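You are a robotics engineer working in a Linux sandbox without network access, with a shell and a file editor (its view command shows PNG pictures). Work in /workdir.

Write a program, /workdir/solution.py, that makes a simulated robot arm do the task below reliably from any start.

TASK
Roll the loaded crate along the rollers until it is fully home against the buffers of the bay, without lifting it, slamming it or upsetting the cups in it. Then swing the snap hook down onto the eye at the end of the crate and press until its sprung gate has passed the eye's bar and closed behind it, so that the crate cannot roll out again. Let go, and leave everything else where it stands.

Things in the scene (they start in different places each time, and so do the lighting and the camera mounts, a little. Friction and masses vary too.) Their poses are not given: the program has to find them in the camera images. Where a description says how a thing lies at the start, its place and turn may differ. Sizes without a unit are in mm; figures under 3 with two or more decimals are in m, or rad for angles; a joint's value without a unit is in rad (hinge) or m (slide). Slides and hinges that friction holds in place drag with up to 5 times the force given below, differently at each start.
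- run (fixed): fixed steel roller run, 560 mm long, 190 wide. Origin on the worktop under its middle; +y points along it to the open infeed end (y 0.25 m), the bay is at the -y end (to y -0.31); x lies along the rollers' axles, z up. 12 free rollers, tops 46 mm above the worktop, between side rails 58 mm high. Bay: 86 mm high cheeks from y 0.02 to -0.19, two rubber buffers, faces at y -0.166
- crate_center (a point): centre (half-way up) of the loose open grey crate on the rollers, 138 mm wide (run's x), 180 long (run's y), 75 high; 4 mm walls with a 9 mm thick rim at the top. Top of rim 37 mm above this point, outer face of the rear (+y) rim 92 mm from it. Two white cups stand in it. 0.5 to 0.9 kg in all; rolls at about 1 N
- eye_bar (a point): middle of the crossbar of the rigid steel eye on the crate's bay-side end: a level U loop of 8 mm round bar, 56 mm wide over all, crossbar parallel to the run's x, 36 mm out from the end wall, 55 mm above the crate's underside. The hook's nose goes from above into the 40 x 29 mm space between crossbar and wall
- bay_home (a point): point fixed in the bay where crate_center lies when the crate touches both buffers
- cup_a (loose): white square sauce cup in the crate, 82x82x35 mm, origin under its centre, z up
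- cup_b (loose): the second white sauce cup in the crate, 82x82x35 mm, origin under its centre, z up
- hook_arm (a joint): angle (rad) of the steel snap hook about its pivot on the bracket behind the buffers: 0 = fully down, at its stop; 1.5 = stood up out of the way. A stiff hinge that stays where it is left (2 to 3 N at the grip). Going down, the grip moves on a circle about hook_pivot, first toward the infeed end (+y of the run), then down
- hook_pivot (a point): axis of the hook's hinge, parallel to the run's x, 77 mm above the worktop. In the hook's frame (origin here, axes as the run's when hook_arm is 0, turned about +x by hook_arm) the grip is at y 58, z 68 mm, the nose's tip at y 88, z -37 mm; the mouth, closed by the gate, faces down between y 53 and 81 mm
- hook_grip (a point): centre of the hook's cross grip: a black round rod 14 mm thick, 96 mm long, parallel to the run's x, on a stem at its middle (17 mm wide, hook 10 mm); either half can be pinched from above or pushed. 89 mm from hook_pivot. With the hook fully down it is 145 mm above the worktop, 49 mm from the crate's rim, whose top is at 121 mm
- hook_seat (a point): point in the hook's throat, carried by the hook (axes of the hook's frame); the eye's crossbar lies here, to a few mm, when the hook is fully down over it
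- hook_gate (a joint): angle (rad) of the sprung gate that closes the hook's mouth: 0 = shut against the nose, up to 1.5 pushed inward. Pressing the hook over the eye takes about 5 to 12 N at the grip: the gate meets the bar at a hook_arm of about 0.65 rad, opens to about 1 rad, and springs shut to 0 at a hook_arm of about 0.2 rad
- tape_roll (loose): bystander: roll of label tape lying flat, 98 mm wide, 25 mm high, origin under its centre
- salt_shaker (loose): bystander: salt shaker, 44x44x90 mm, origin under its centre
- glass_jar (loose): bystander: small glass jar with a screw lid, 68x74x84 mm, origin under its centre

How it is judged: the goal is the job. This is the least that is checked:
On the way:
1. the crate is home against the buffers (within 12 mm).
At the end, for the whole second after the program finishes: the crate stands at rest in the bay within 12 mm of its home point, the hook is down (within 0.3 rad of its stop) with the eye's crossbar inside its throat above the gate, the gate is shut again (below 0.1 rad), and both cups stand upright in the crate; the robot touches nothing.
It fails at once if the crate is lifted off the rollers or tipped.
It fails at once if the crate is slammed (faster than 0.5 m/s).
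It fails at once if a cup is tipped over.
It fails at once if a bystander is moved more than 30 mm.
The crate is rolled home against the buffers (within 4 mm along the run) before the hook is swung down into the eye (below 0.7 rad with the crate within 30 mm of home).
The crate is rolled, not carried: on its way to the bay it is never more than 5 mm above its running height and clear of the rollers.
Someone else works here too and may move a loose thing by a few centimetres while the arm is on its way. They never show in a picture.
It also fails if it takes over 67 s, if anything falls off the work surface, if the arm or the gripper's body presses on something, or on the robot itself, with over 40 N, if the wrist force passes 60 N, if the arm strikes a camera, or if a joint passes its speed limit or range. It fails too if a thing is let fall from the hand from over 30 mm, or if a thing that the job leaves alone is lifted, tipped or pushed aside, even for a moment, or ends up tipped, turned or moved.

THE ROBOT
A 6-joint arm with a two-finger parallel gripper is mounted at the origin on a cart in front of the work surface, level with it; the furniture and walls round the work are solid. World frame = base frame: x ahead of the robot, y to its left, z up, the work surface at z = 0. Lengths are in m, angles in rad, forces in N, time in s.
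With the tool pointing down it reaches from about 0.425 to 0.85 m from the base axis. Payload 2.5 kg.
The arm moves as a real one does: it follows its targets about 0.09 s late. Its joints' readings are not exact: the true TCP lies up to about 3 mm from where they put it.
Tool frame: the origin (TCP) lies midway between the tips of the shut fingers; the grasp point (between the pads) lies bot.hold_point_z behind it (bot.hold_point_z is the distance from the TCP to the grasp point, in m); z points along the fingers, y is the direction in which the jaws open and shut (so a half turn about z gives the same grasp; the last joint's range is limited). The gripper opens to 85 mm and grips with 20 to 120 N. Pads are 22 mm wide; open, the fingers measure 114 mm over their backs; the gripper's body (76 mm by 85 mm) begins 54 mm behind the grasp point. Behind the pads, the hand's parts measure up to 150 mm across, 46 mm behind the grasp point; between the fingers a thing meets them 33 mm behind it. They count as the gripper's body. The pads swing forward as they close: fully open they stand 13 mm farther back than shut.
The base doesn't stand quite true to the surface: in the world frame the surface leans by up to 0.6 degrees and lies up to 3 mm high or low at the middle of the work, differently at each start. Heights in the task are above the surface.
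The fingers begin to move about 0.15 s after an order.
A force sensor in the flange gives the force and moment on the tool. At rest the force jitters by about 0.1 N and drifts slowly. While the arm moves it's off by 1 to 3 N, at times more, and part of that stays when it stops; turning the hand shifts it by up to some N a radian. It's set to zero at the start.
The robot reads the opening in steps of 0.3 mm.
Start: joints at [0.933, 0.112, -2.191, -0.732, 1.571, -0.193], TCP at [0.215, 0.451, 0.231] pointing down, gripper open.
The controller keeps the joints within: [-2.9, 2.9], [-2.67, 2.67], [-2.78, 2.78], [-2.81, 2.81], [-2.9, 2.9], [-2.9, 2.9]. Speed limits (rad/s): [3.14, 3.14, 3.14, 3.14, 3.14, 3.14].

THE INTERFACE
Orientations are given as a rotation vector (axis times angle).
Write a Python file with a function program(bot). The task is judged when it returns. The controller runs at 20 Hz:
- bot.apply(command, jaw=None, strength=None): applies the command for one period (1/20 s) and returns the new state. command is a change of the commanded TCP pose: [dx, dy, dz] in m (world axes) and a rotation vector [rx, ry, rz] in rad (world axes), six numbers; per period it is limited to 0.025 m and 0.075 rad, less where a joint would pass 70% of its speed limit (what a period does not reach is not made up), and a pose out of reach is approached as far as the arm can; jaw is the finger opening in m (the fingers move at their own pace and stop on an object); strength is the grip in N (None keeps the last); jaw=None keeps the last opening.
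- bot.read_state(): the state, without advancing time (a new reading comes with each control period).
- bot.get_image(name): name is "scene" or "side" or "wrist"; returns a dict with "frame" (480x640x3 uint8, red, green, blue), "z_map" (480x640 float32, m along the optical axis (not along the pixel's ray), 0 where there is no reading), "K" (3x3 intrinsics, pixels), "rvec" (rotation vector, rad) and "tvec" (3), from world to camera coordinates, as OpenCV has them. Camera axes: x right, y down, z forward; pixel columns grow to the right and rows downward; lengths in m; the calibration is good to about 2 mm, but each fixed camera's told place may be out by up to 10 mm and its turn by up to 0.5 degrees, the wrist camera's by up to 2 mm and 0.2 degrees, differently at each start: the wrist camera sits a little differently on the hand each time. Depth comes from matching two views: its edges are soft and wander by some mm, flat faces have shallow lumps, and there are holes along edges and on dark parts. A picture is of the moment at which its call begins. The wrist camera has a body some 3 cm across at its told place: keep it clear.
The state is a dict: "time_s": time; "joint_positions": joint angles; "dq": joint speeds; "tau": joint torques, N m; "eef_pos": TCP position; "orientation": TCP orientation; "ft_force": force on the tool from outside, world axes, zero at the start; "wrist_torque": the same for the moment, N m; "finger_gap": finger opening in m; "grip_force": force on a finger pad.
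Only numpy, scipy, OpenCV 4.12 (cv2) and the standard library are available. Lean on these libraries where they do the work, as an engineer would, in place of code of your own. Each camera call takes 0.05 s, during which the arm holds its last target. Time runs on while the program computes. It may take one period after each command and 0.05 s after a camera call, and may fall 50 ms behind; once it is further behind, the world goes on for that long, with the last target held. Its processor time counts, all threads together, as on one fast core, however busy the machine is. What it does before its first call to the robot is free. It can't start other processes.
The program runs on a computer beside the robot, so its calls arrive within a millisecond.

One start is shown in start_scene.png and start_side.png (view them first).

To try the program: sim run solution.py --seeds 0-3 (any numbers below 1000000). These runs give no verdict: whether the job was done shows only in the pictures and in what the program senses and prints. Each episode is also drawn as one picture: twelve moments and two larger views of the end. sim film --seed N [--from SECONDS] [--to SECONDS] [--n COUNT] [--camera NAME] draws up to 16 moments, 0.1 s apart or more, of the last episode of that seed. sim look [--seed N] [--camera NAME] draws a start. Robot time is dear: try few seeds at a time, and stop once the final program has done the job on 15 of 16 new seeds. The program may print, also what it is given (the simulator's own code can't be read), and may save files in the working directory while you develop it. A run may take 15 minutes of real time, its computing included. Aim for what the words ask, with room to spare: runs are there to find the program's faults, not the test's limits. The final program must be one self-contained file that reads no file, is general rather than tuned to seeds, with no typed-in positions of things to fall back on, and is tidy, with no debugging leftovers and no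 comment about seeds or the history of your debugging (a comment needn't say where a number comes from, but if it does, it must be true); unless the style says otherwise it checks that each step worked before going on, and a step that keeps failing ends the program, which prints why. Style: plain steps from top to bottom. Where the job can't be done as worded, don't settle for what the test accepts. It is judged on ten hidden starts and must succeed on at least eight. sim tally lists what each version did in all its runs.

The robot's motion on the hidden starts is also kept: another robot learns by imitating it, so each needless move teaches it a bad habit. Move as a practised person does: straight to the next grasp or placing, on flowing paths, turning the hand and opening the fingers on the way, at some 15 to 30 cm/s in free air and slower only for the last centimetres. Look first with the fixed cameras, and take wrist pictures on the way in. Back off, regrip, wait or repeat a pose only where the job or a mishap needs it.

View /workdir/start_scene.png

View /workdir/start_side.png

```bash
cd /workdir; ls -la; sim --help; sim run --help; sim look --help; nproc; python3 -c "import matplotlib; print(matplotlib.__version__)"
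```

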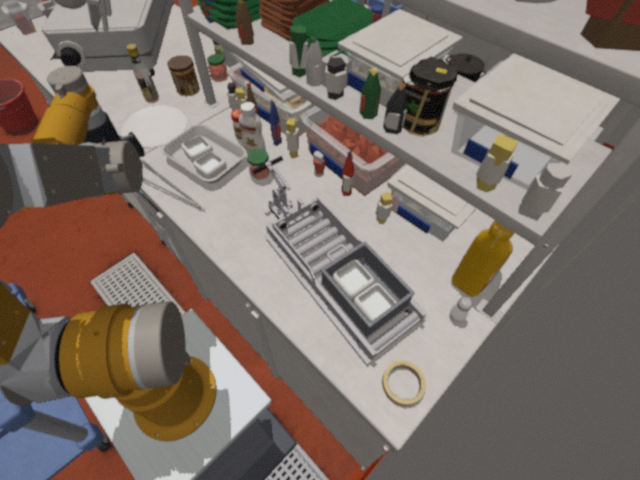

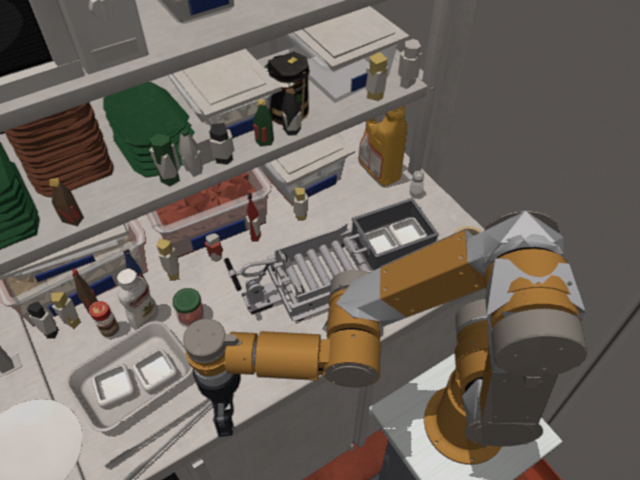

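```text
total 928
drwxr-xr-x  3 agent agent   4096 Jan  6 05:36 .
drwxr-xr-x 23 root  root    4096 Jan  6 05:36 ..
drwxr-xr-x  2 agent agent   4096 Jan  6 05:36 pics
-rw-r--r--  1 agent agent 496726 Jan  1  1970 start_scene.png
-rw-r--r--  1 agent agent 436108 Jan  1  1970 start_side.png
usage: sim [-h] {run,look,film,tally} ...

positional arguments:
  {run,look,film,tally}

options:
  -h, --help            show this help message and exit
usage: sim run [-h] [--seeds SEEDS] [--film] program

positional arguments:
  program

options:
  -h, --help     show this help message and exit
  --seeds SEEDS
  --film
usage: sim look [-h] [--seed SEED] [--camera CAMERA]

options:
  -h, --help       show this help message and exit
  --seed SEED
  --camera CAMERA
4
Traceback (most recent call last):
  File "<string>", line 1, in <module>
    import matplotlib; print(matplotlib.__version__)
    ^^^^^^^^^^^^^^^^^
ModuleNotFoundError: No module named 'matplotlib'
```

```bash
cd /workdir; mkdir -p data; cat > cap.py <<'E'
import numpy as np, pickle, time, glob
def program(bot):
    d={n:bot.get_image(n) for n in ("scene","side","wrist")}
    d['state']=bot.read_state(); d['hp']=bot.hold_point_z
    n=len(glob.glob('/workdir/data/cap*.pkl'))
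    import os
    fn='/workdir/data/cap_%s.pkl'%abs(hash(d['scene']['tvec'].tobytes()))
    pickle.dump(d,open(fn,'wb'))
    print(fn,d['state'],bot.hold_point_z, [a for a in dir(bot) if a[0]!='_'])
    for k in ("scene","side","wrist"): print(k,d[k]['K'].ravel(),d[k]['rvec'],d[k]['tvec'])
E
time sim run cap.py --seeds 0-7; ls pics data
```

```text
seed 0: ran (1.45 s)
  peaks (forces smoothed over 0.04 s; joint_speed as a share of its limit): {'wrist_N': 0.04, 'joint_speed': 0.0}
  printed:
    /workdir/data/cap_4023571346413164500.pkl {'time_s': 0.15, 'joint_positions': array([ 0.93351186,  0.11150835, -2.19803207, -0.72723604,  1.57080513,
           -0.19249924]), 'dq': array([-3.51165565e-04, -7.94970503e-05,  1.09014643e-03,  1.14564578e-03,
           -1.52958192e-03,  1.86235234e-04]), 'tau': array([-2.76743315e-02, -3.05507322e+01,  1.95708745e+01, -5.76891663e+00,
            6.15309369e-04, -4.29904938e-03]), 'eef_pos': array([0.21267598, 0.44804378, 0.22713268]), 'orientation': array([ 2.65314788,  1.67451928, -0.01683284]), 'ft_force': array([-0.00433672,  0.12884555, -0.08420007]), 'wrist_torque': array([ 0.00242051, -0.00392777,  0.00138952]), 'grip_force': 0.0, 'finger_gap': 0.085344} 0.0187 ['IKError', 'apply', 'get_image', 'hold_point_z', 'read_state']
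    scene [389.42934911   0.         320.69865684   0.         389.42934911
     233.84898958   0.           0.           1.        ] [ 2.3642745  -0.9775336   0.26880633] [-0.32515176  0.34750752  0.88149136]
    side [598.66191707   0.         333.86327372   0.         598.66191707
     242.37275173   0.           0.           1.        ] [ 1.22711863 -2.41715258  0.82029098] [0.28805188 0.36426956 1.34847773]
    wrist [505.01097992   0.         316.0921013    0.         505.01097992
     241.63095966   0.           0.           1.        ] [-2.7436817   0.62063218  0.10791769] [-0.00959049  0.42481186  0.53874364]
seed 1: ran (1.45 s)
  peaks (forces smoothed over 0.04 s; joint_speed as a share of its limit): {'wrist_N': 0.05, 'joint_speed': 0.0}
  printed:
    /workdir/data/cap_3144883193621667678.pkl {'time_s': 0.15, 'joint_positions': array([ 0.93356747,  0.11150763, -2.19807962, -0.72721932,  1.5708126 ,
           -0.19249942]), 'dq': array([-0.00122414,  0.0026169 , -0.00177557, -0.00020524, -0.00162837,
           -0.00267946]), 'tau': array([-3.45131998e-01, -3.02596289e+01,  1.97026923e+01, -5.79137749e+00,
            1.66701276e-03, -2.72022148e-04]), 'eef_pos': array([0.21263496, 0.44803676, 0.22710801]), 'orientation': array([ 2.65308694,  1.67458423, -0.01692975]), 'ft_force': array([ 0.05384417, -0.01410279, -0.00826756]), 'wrist_torque': array([0.00388583, 0.00083261, 0.00363078]), 'grip_force': 0.0, 'finger_gap': 0.085344} 0.0187 ['IKError', 'apply', 'get_image', 'hold_point_z', 'read_state']
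    scene [389.42934911   0.         320.69865684   0.         389.42934911
     233.84898958   0.           0.           1.        ] [ 2.36916387 -0.96150377  0.29118975] [-0.34155178  0.37700802  0.85660358]
    side [598.66191707   0.         333.86327372   0.         598.66191707
     242.37275173   0.           0.           1.        ] [ 1.2249739  -2.45044286  0.82066784] [0.28226726 0.36680695 1.37117838]
    wrist [505.01097992   0.         316.0921013    0.         505.01097992
     241.63095966   0.           0.           1.        ] [-2.74365028  0.62054148  0.10794685] [-0.00957988  0.42477905  0.53873484]
seed 2: ran (1.45 s)
  peaks (forces smoothed over 0.04 s; joint_speed as a share of its limit): {'wrist_N': 0.02, 'joint_speed': 0.0}
  printed:
    /workdir/data/cap_5551639308809244432.pkl {'time_s': 0.15, 'joint_positions': array([ 0.93350067,  0.11653562, -2.19103447, -0.72718179,  1.57079653,
           -0.19250516]), 'dq': array([-0.00210589,  0.00125641,  0.00143756, -0.00106726,  0.00181584,
           -0.00113419]), 'tau': array([ 5.85357037e-03, -2.62013655e+01,  2.21448392e+01, -5.79879016e+00,
           -2.46369521e-03, -4.19736030e-03]), 'eef_pos': array([0.21424079, 0.45014486, 0.22780007]), 'orientation': array([ 2.6537439 ,  1.67488577, -0.01402924]), 'ft_force': array([-0.12235482, -0.02905118,  0.00366968]), 'wrist_torque': array([ 0.00031303,  0.00686632, -0.00060712]), 'grip_force': 0.0, 'finger_gap': 0.085344} 0.0187 ['IKError', 'apply', 'get_image', 'hold_point_z', 'read_state']
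    scene [389.42934911   0.         320.69865684   0.         389.42934911
     233.84898958   0.           0.           1.        ] [ 2.3744631  -0.95092158  0.29351183] [-0.33654286  0.34000451  0.87858058]
    side [598.66191707   0.         333.86327372   0.         598.66191707
     242.37275173   0.           0.           1.        ] [ 1.24124086 -2.39978746  0.80004934] [0.32727143 0.38370709 1.34479863]
    wrist [505.01097992   0.         316.0921013    0.         505.01097992
     241.63095966   0.           0.           1.        ] [-2.74541947  0.62112325  0.1068798 ] [-0.01017686  0.42773546  0.53947445]
seed 3: ran (1.45 s)
  peaks (forces smoothed over 0.04 s; joint_speed as a share of its limit): {'wrist_N': 0.03, 'joint_speed': 0.0}
  printed:
    /workdir/data/cap_2755415998737984313.pkl {'time_s': 0.15, 'joint_positions': array([ 0.93342624,  0.11654669, -2.19103557, -0.7272053 ,  1.5707769 ,
           -0.19249932]), 'dq': array([-0.00099385, -0.00103969,  0.00137738,  0.00115239,  0.00089571,
           -0.00014179]), 'tau': array([ 2.56337811e-01, -2.62533892e+01,  2.21059200e+01, -5.78537466e+00,
            1.81899241e-02,  6.97951612e-03]), 'eef_pos': array([0.2142804 , 0.45012948, 0.22779944]), 'orientation': array([ 2.6537994 ,  1.67477204, -0.01400165]), 'ft_force': array([-0.03328703, -0.09642249, -0.12372376]), 'wrist_torque': array([ 2.95486090e-05,  5.58316491e-03, -2.08392097e-03]), 'grip_force': 0.0, 'finger_gap': 0.085344} 0.0187 ['IKError', 'apply', 'get_image', 'hold_point_z', 'read_state']
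    scene [389.42934911   0.         320.69865684   0.         389.42934911
     233.84898958   0.           0.           1.        ] [ 2.39555671 -0.87834501  0.31212578] [-0.34253016  0.34139952  0.87025358]
    side [598.66191707   0.         333.86327372   0.         598.66191707
     242.37275173   0.           0.           1.        ] [ 1.31901393 -2.36582083  0.83448526] [0.28192105 0.38597535 1.35105248]
    wrist [505.01097992   0.         316.0921013    0.         505.01097992
     241.63095966   0.           0.           1.        ] [-2.7454042   0.62122692  0.10685116] [-0.01018933  0.4277425   0.53947251]
seed 4: ran (1.45 s)
  peaks (forces smoothed over 0.04 s; joint_speed as a share of its limit): {'wrist_N': 0.29, 'joint_speed': 0.0}
  printed:
    /workdir/data/cap_6771188123484795794.pkl {'time_s': 0.15, 'joint_positions': array([ 0.93354407,  0.11645814, -2.19820972, -0.72722865,  1.57080435,
           -0.19250222]), 'dq': array([ 0.00048685, -0.00425569,  0.00360803, -0.00281768, -0.00075017,
           -0.00131066]), 'tau': array([-1.57799998e-01, -2.56863733e+01,  1.98603837e+01, -5.74733609e+00,
            1.11538574e-02, -8.14243992e-03]), 'eef_pos': array([0.21235529, 0.44763661, 0.22464426]), 'orientation': array([ 2.65150377,  1.67354682, -0.02432619]), 'ft_force': array([ 0.60662671, -0.22763385,  0.40859214]), 'wrist_torque': array([-0.00620658, -0.01318512,  0.00524176]), 'grip_force': 0.0, 'finger_gap': 0.085344} 0.0187 ['IKError', 'apply', 'get_image', 'hold_point_z', 'read_state']
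    scene [389.42934911   0.         320.69865684   0.         389.42934911
     233.84898958   0.           0.           1.        ] [ 2.40241523 -0.97750167  0.28586905] [-0.33731255  0.35990961  0.89112635]
    side [598.66191707   0.         333.86327372   0.         598.66191707
     242.37275173   0.           0.           1.        ] [ 1.28693185 -2.39936312  0.84285607] [0.28035322 0.40064053 1.36678159]
    wrist [505.01097992   0.         316.0921013    0.         505.01097992
     241.63095966   0.           0.           1.        ] [-2.73897669  0.61928499  0.11072452] [-0.00926172  0.42321443  0.53819958]
seed 5: ran (1.45 s)
  peaks (forces smoothed over 0.04 s; joint_speed as a share of its limit): {'wrist_N': 0.02, 'joint_speed': 0.0}
  printed:
    /workdir/data/cap_8098769491932960789.pkl {'time_s': 0.15, 'joint_positions': array([ 0.93351527,  0.11653442, -2.19103593, -0.72720116,  1.57080668,
           -0.19250007]), 'dq': array([ 0.00022502,  0.00148791,  0.00207152,  0.00304228, -0.00204462,
           -0.00115269]), 'tau': array([-5.30171755e-02, -2.62168022e+01,  2.21293521e+01, -5.79306426e+00,
            1.20879660e-03, -8.09552099e-03]), 'eef_pos': array([0.21423471, 0.45015263, 0.22780435]), 'orientation': array([ 2.65374984,  1.67490708, -0.01400709]), 'ft_force': array([-0.22618644, -0.27434752,  0.12465218]), 'wrist_torque': array([-0.00534143,  0.00084332,  0.00398032]), 'grip_force': 0.0, 'finger_gap': 0.085344} 0.0187 ['IKError', 'apply', 'get_image', 'hold_point_z', 'read_state']
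    scene [389.42934911   0.         320.69865684   0.         389.42934911
     233.84898958   0.           0.           1.        ] [ 2.33574256 -0.98909215  0.30529517] [-0.32885658  0.39246034  0.84436613]
    side [598.66191707   0.         333.86327372   0.         598.66191707
     242.37275173   0.           0.           1.        ] [ 1.24309062 -2.4216881   0.78223285] [0.31292173 0.35932    1.34442437]
    wrist [505.01097992   0.         316.0921013    0.         505.01097992
     241.63095966   0.           0.           1.        ] [-2.74544803  0.62110358  0.1068733 ] [-0.0101754   0.4277481   0.53947208]
seed 6: ran (1.45 s)
  peaks (forces smoothed over 0.04 s; joint_speed as a share of its limit): {'wrist_N': 0.29, 'joint_speed': 0.0}
  printed:
    /workdir/data/cap_8409448894375864868.pkl {'time_s': 0.15, 'joint_positions': array([ 0.93355459,  0.11646575, -2.19819174, -0.7272073 ,  1.57081794,
           -0.19250054]), 'dq': array([ 9.96670600e-05,  2.98296516e-04,  2.58543821e-03, -2.50247215e-03,
           -6.42892196e-05, -1.28617346e-03]), 'tau': array([-3.21297554e-01, -2.57154243e+01,  1.98343646e+01, -5.74561684e+00,
           -1.37897188e-03,  8.28079239e-03]), 'eef_pos': array([0.21234934, 0.44764249, 0.22464379]), 'orientation': array([ 2.65150358,  1.67356289, -0.02434998]), 'ft_force': array([ 0.05355878, -0.17622205,  0.06856239]), 'wrist_torque': array([-0.01117846, -0.00238844, -0.00486727]), 'grip_force': 0.0, 'finger_gap': 0.085344} 0.0187 ['IKError', 'apply', 'get_image', 'hold_point_z', 'read_state']
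    scene [389.42934911   0.         320.69865684   0.         389.42934911
     233.84898958   0.           0.           1.        ] [ 2.37510811 -0.98342669  0.28011844] [-0.32953161  0.38954372  0.88067394]
    side [598.66191707   0.         333.86327372   0.         598.66191707
     242.37275173   0.           0.           1.        ] [ 1.29338974 -2.39675724  0.80376809] [0.30025378 0.3799688  1.37009785]
    wrist [505.01097992   0.         316.0921013    0.         505.01097992
     241.63095966   0.           0.           1.        ] [-2.73896417  0.61925838  0.11074539] [-0.00925704  0.42320803  0.53820201]
seed 7: ran (1.45 s)
  peaks (forces smoothed over 0.04 s; joint_speed as a share of its limit): {'wrist_N': 0.05, 'joint_speed': 0.0}
  printed:
    /workdir/data/cap_2686615855707402285.pkl {'time_s': 0.15, 'joint_positions': array([ 0.93347723,  0.11150384, -2.19801111, -0.72723539,  1.57079916,
           -0.19250165]), 'dq': array([ 0.00069345, -0.00220879,  0.00158148,  0.0007804 , -0.0010132 ,
           -0.00134282]), 'tau': array([ 8.44940399e-02, -3.07030341e+01,  1.95000840e+01, -5.77143974e+00,
            4.23446482e-03, -6.77500015e-03]), 'eef_pos': array([0.21269823, 0.44804316, 0.2271441 ]), 'orientation': array([ 2.65317806,  1.67447863, -0.0167933 ]), 'ft_force': array([-0.13173058, -0.0415432 , -0.2419521 ]), 'wrist_torque': array([0.0029355 , 0.0056228 , 0.00463155]), 'grip_force': 0.0, 'finger_gap': 0.085344} 0.0187 ['IKError', 'apply', 'get_image', 'hold_point_z', 'read_state']
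    scene [389.42934911   0.         320.69865684   0.         389.42934911
     233.84898958   0.           0.           1.        ] [ 2.31711225 -1.01101812  0.31718266] [-0.32712171  0.37683234  0.85271797]
    side [598.66191707   0.         333.86327372   0.         598.66191707
     242.37275173   0.           0.           1.        ] [ 1.30436643 -2.37051673  0.82462498] [0.27557765 0.38853484 1.3307065 ]
    wrist [505.01097992   0.         316.0921013    0.         505.01097992
     241.63095966   0.           0.           1.        ] [-2.74369558  0.62068731  0.10790112] [-0.00959636  0.42482894  0.53874521]
8 run
data:
cap_2686615855707402285.pkl
cap_2755415998737984313.pkl
cap_3144883193621667678.pkl
cap_4023571346413164500.pkl
cap_5551639308809244432.pkl
cap_6771188123484795794.pkl
cap_8098769491932960789.pkl
cap_8409448894375864868.pkl

pics:

real	0m28.429s
user	0m0.049s
sys	0m0.008s
```

```bash
cd /workdir/data; i=0; for f in 4023571346413164500 3144883193621667678 5551639308809244432 2755415998737984313 6771188123484795794 8098769491932960789 8409448894375864868 2686615855707402285; do mv cap_$f.pkl s$i.pkl; i=$((i+1)); done; cd ..
cat > viz.py <<'E'
import numpy as np, cv2, pickle
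def cloud(im):
    z=im['z_map'];K=im['K'];v,u=np.mgrid[:480,:640]
    P=np.stack([(u-K[0,2])/K[0,0]*z,(v-K[1,2])/K[1,1]*z,z],-1)
    R=cv2.Rodrigues(np.array(im['rvec'],float))[0]
    return (P-im['tvec'])@R, z>0
def top(ims,x0=.3,x1=1.0,y0=-.55,y1=.55,s=.002,zm=.22):
    H=int((x1-x0)/s);W=int((y1-y0)/s);hm=np.zeros((H,W,3),np.uint8);cm=hm.copy()
    Ps=[];Cs=[]
    for im in ims:
        P,ok=cloud(im);ok&=(P[...,2]<zm)&(P[...,2]>-.03);Ps.append(P[ok]);Cs.append(im['frame'][ok][:,::-1])
    P=np.vstack(Ps);C=np.vstack(Cs);o=np.argsort(P[:,2]);P=P[o];C=C[o]
    r=((x1-P[:,0])/s).astype(int);c=((y1-P[:,1])/s).astype(int);k=(r>=0)&(r<H)&(c>=0)&(c<W)
    hm[r[k],c[k]]=cv2.applyColorMap(np.clip(P[k,2]/zm*255,0,255).astype(np.uint8)[:,None],cv2.COLORMAP_TURBO)[:,0];cm[r[k],c[k]]=C[k]
    return hm,cm
if __name__=='__main__':
    a=[];b=[]
    for i in range(8):
        d=pickle.load(open(f'data/s{i}.pkl','rb'))
        a.append(top([d['scene'],d['side']])[0])
        b.append(d['scene']['frame'][100:440,170:560,::-1])
        for n in('scene','side','wrist'):
            R=cv2.Rodrigues(d[n]['rvec'])[0]; print(n,(-R.T@d[n]['tvec']).round(3),end=' ')
        print()
    cv2.imwrite('pics/top.png',np.vstack([np.hstack(a[i:i+2]) for i in range(0,8,2)]))
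    cv2.imwrite('pics/sc.png',np.vstack([np.hstack(b[i:i+4]) for i in range(0,8,4)]))
    d=pickle.load(open(f'data/s0.pkl','rb'))
    cv2.imwrite('pics/z.png',np.vstack([cv2.resize(d['scene']['frame'][140:380,220:460,::-1],None,fx=4,fy=4,interpolation=cv2.INTER_CUBIC)[:700],cv2.resize(d['side']['frame'][180:340,210:450,::-1],None,fx=4,fy=4,interpolation=cv2.INTER_CUBIC)]))
    cv2.imwrite('pics/w.png',d['wrist']['frame'][...,::-1])
    from scipy.spatial.transform import Rotation as Ro
    Rt=Ro.from_rotvec(d['state']['orientation']).as_matrix();R=cv2.Rodrigues(d['wrist']['rvec'])[0]
    print(Rt.round(3));print(Rt.T@(-R.T@d['wrist']['tvec']-d['state']['eef_pos']));print((Rt.T@R.T).round(3))
E
python3 viz.py
```

View /workdir/pics/top.png

View /workdir/pics/sc.png

View /workdir/pics/z.png

View /workdir/pics/w.png

```text
scene [ 0.1   -0.399  0.913] side [-0.281  0.535  1.292] wrist [0.258 0.518 0.369] 
scene [ 0.125 -0.374  0.915] side [-0.253  0.548  1.315] wrist [0.258 0.518 0.369] 
scene [ 0.092 -0.398  0.913] side [-0.26   0.535  1.307] wrist [0.26  0.519 0.37 ] 
scene [ 0.095 -0.381  0.915] side [-0.295  0.54   1.294] wrist [0.26  0.519 0.37 ] 
scene [ 0.116 -0.367  0.943] side [-0.267  0.549  1.317] wrist [0.259 0.518 0.366] 
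scene [ 0.108 -0.372  0.908] side [-0.255  0.525  1.301] wrist [0.26  0.519 0.37 ] 
scene [ 0.125 -0.365  0.942] side [-0.271  0.539  1.322] wrist [0.259 0.518 0.366] 
scene [ 0.08  -0.392  0.904] side [-0.287  0.515  1.285] wrist [0.258 0.518 0.369] 
[[ 0.43   0.903 -0.007]
 [ 0.903 -0.43  -0.009]
 [-0.011 -0.002 -1.   ]]
[ 0.0808694   0.01109937 -0.14273707]
[[-0.    -0.948 -0.318]
 [ 1.    -0.     0.   ]
 [-0.    -0.318  0.948]]
```

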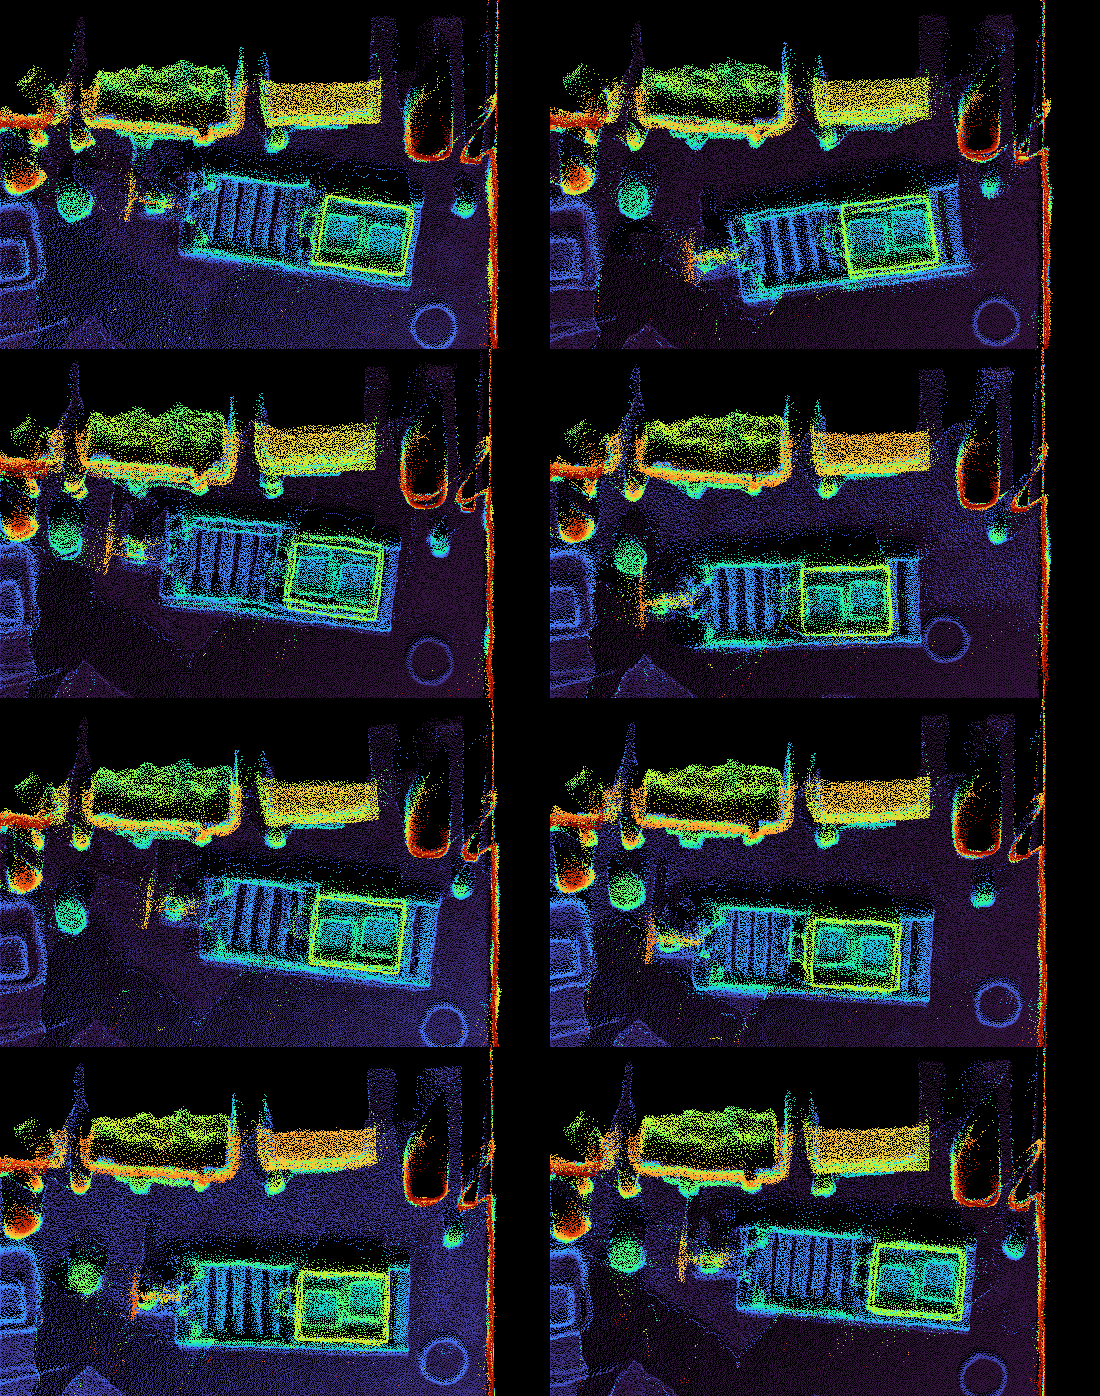

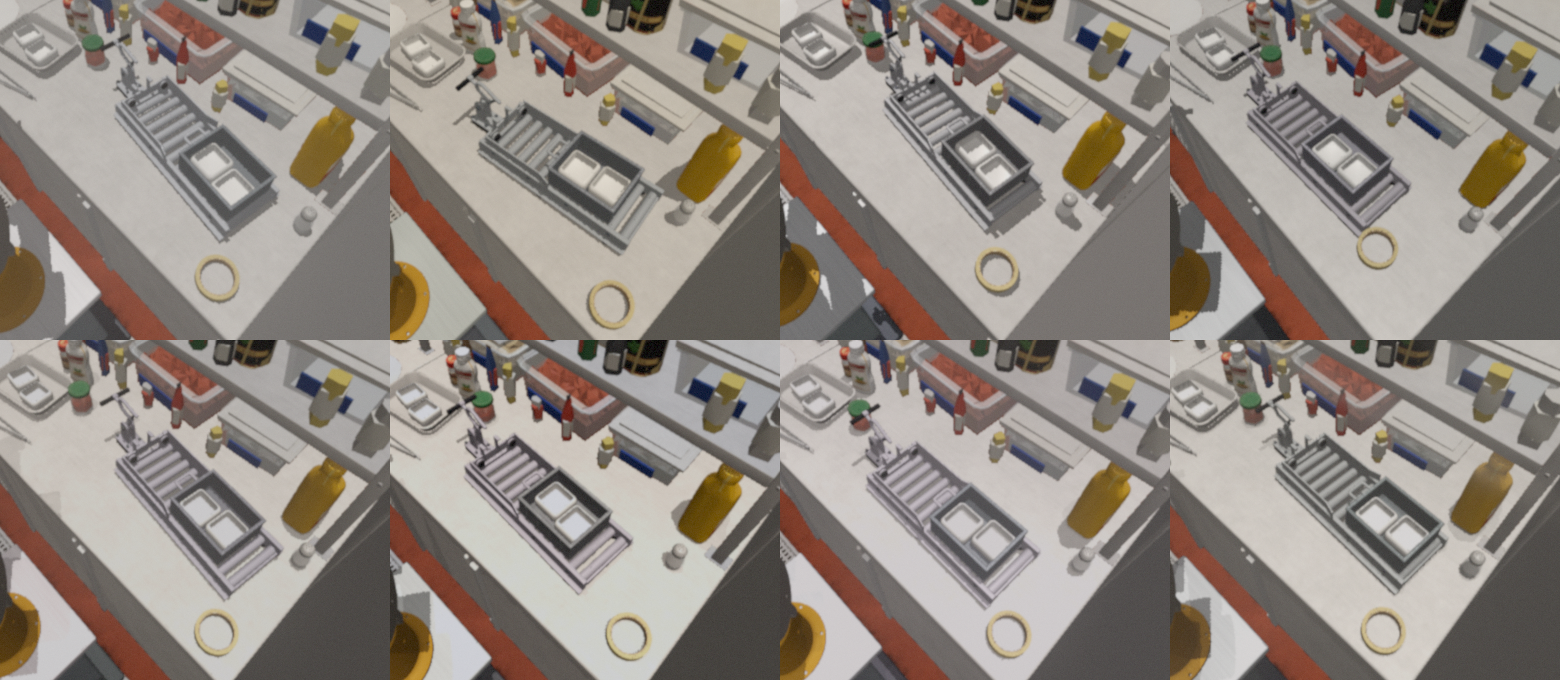

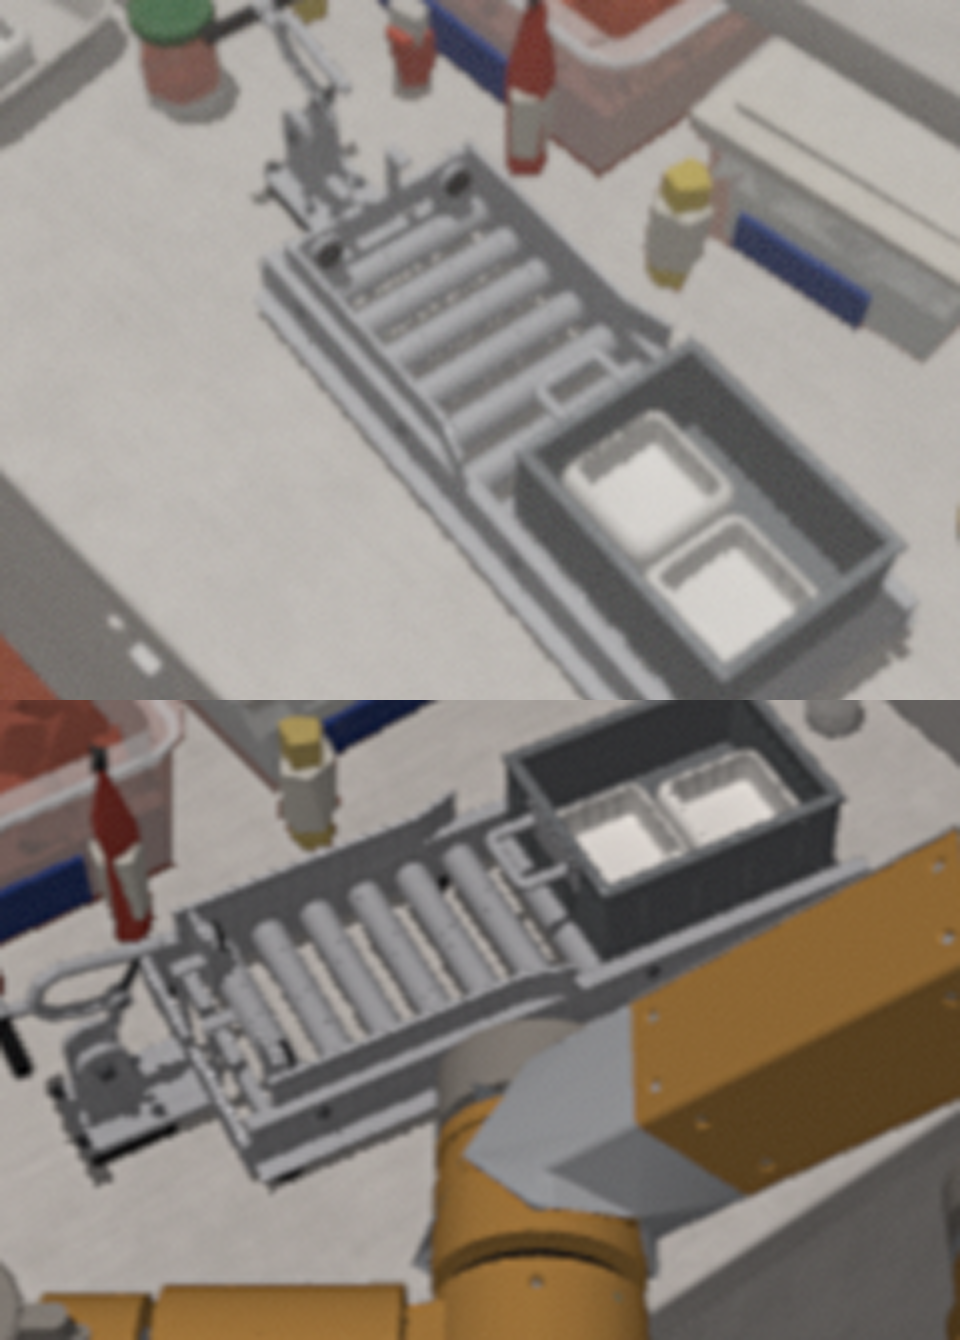

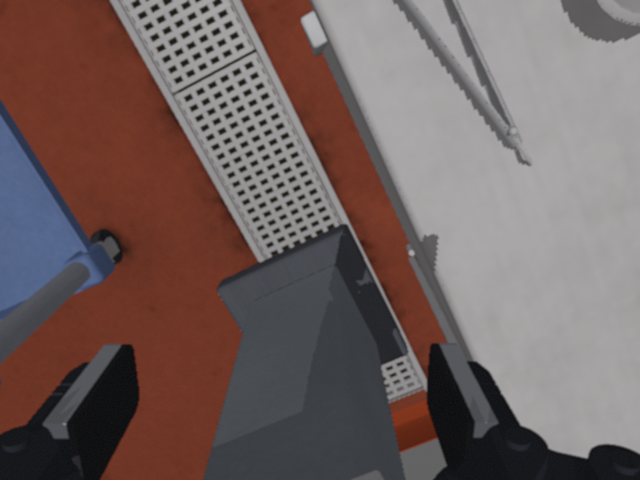

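```bash
cd /workdir; cat > v2.py <<'E'
from viz import *
d=pickle.load(open('data/s0.pkl','rb'))
P=np.vstack([cloud(d[n])[0][cloud(d[n])[1]] for n in('scene','side')])
def pl(a,b,ar,br,s=.002):
    im=np.zeros((int((br[1]-br[0])/s),int((ar[1]-ar[0])/s),3),np.uint8)
    c=((a-ar[0])/s).astype(int);r=((br[1]-b)/s).astype(int);k=(r>=0)&(r<im.shape[0])&(c>=0)&(c<im.shape[1]);im[r[k],c[k]]=255
    for x in np.arange(np.ceil(ar[0]*10)/10,ar[1],.1): c=int((x-ar[0])/s);im[:,c]=(0,90,0);cv2.putText(im,'%.1f'%x,(c,12),0,.4,(0,255,255))
    for x in np.arange(np.ceil(br[0]*10)/10,br[1],.1): r=min(int((br[1]-x)/s),im.shape[0]-1);im[r]=(0,90,0);cv2.putText(im,'%.1f'%x,(0,r),0,.4,(0,255,255))
    return im
k=(P[:,1]>-.42)&(P[:,1]<.4);k2=(P[:,0]>.35)&(P[:,0]<.76)
cv2.imwrite('pics/prof.png',np.hstack([pl(P[k,0],P[k,2],(.2,1.2),(-.05,1.)),pl(P[k2,1],P[k2,2],(-.7,.7),(-.05,1.))]))
E
python3 v2.py
cat > scan.py <<'E'
import numpy as np, pickle
from scipy.spatial.transform import Rotation as Ro
def program(bot):
    s=bot.read_state(); p=s['eef_pos'].copy(); R=Ro.from_rotvec(s['orientation'])
    out=[]
    def go(q,az,n):
        nonlocal p,R
        Rt=Ro.from_euler('z',az)*Ro.from_euler('x',np.pi)
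        dp=np.array(q)-p; dr=(Rt*R.inv()).as_rotvec()
        w=np.sin(np.pi*(np.arange(n)+.5)/n);w/=w.sum()
        for k in w: bot.apply(np.r_[dp*k,dr*k],jaw=.04)
        p=np.array(q);R=Rt
        for _ in range(6): s=bot.apply(np.zeros(6))
        print(s['eef_pos']-p,s['joint_positions'].round(2),s['ft_force'].round(1))
        im=bot.get_image('wrist');im['state']=s;out.append(im)
    az=np.radians(82)
    go([.59,.30,.25],az,35)
    go([.58,.20,.25],az,14)
    go([.565,.10,.25],az,14)
    go([.55,.0,.25],az,14)
    go([.535,-.12,.25],az,14)
    go([.52,-.22,.21],az,14)
    go([.51,-.29,.16],az,14)
    for n in('scene','side'): out.append(bot.get_image(n))
    pickle.dump(out,open('/workdir/data/scan.pkl','wb'))
E
sim run scan.py --seeds 0
cat > v3.py <<'E'
from viz import *
o=pickle.load(open('data/scan.pkl','rb'))
f=[i['frame'][...,::-1] for i in o]
cv2.imwrite('pics/w.png',np.vstack([np.hstack(f[i:i+3]) for i in(0,3,6)]))
f=[cv2.applyColorMap(np.clip(cloud(i)[0][...,2]/.2*255,0,255).astype(np.uint8),cv2.COLORMAP_TURBO)*cloud(i)[1][...,None] for i in o]
cv2.imwrite('pics/wd.png',np.vstack([np.hstack(f[i:i+3]) for i in(0,3,6)]))
E
python3 v3.py
```

View /workdir/pics/prof.png

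View /workdir/pics/w.png

View /workdir/pics/wd.png

```text
seed 0: ran (9.8 s)
  peaks (forces smoothed over 0.04 s; joint_speed as a share of its limit): {'wrist_N': 1.42, 'joint_speed': 0.27}
  printed:
    [0.00195107 0.00303374 0.00317861] [ 0.33  0.48 -1.58 -0.5   1.58 -1.11] [-1.4  0.6 -0.9]
    [0.002594   0.00336765 0.0046345 ] [ 0.18  0.36 -1.77 -0.56  1.58 -1.25] [-1.2  0.9 -0.3]
    [0.00249579 0.00312373 0.00448004] [ 0.01  0.26 -1.91 -0.6   1.58 -1.42] [-2.2  1.1  0. ]
    [0.00245286 0.00316964 0.0042756 ] [-0.17  0.2  -1.99 -0.62  1.58 -1.6 ] [-2.3  0.4 -0.5]
    [0.00238161 0.00325037 0.004396  ] [-0.39  0.19 -1.99 -0.62  1.58 -1.82] [-1.7  0.9 -0.4]
    [0.00239549 0.00329954 0.00371864] [-0.57  0.31 -2.   -0.74  1.58 -2.  ] [-1.4  0.6 -0.2]
    [0.00251287 0.00313857 0.00391196] [-0.68  0.47 -1.98 -0.87  1.58 -2.11] [-1.9  0.1  0.9]
seed 0 drawn, picture: /workdir/pics/film_9_0.png
1 run
```

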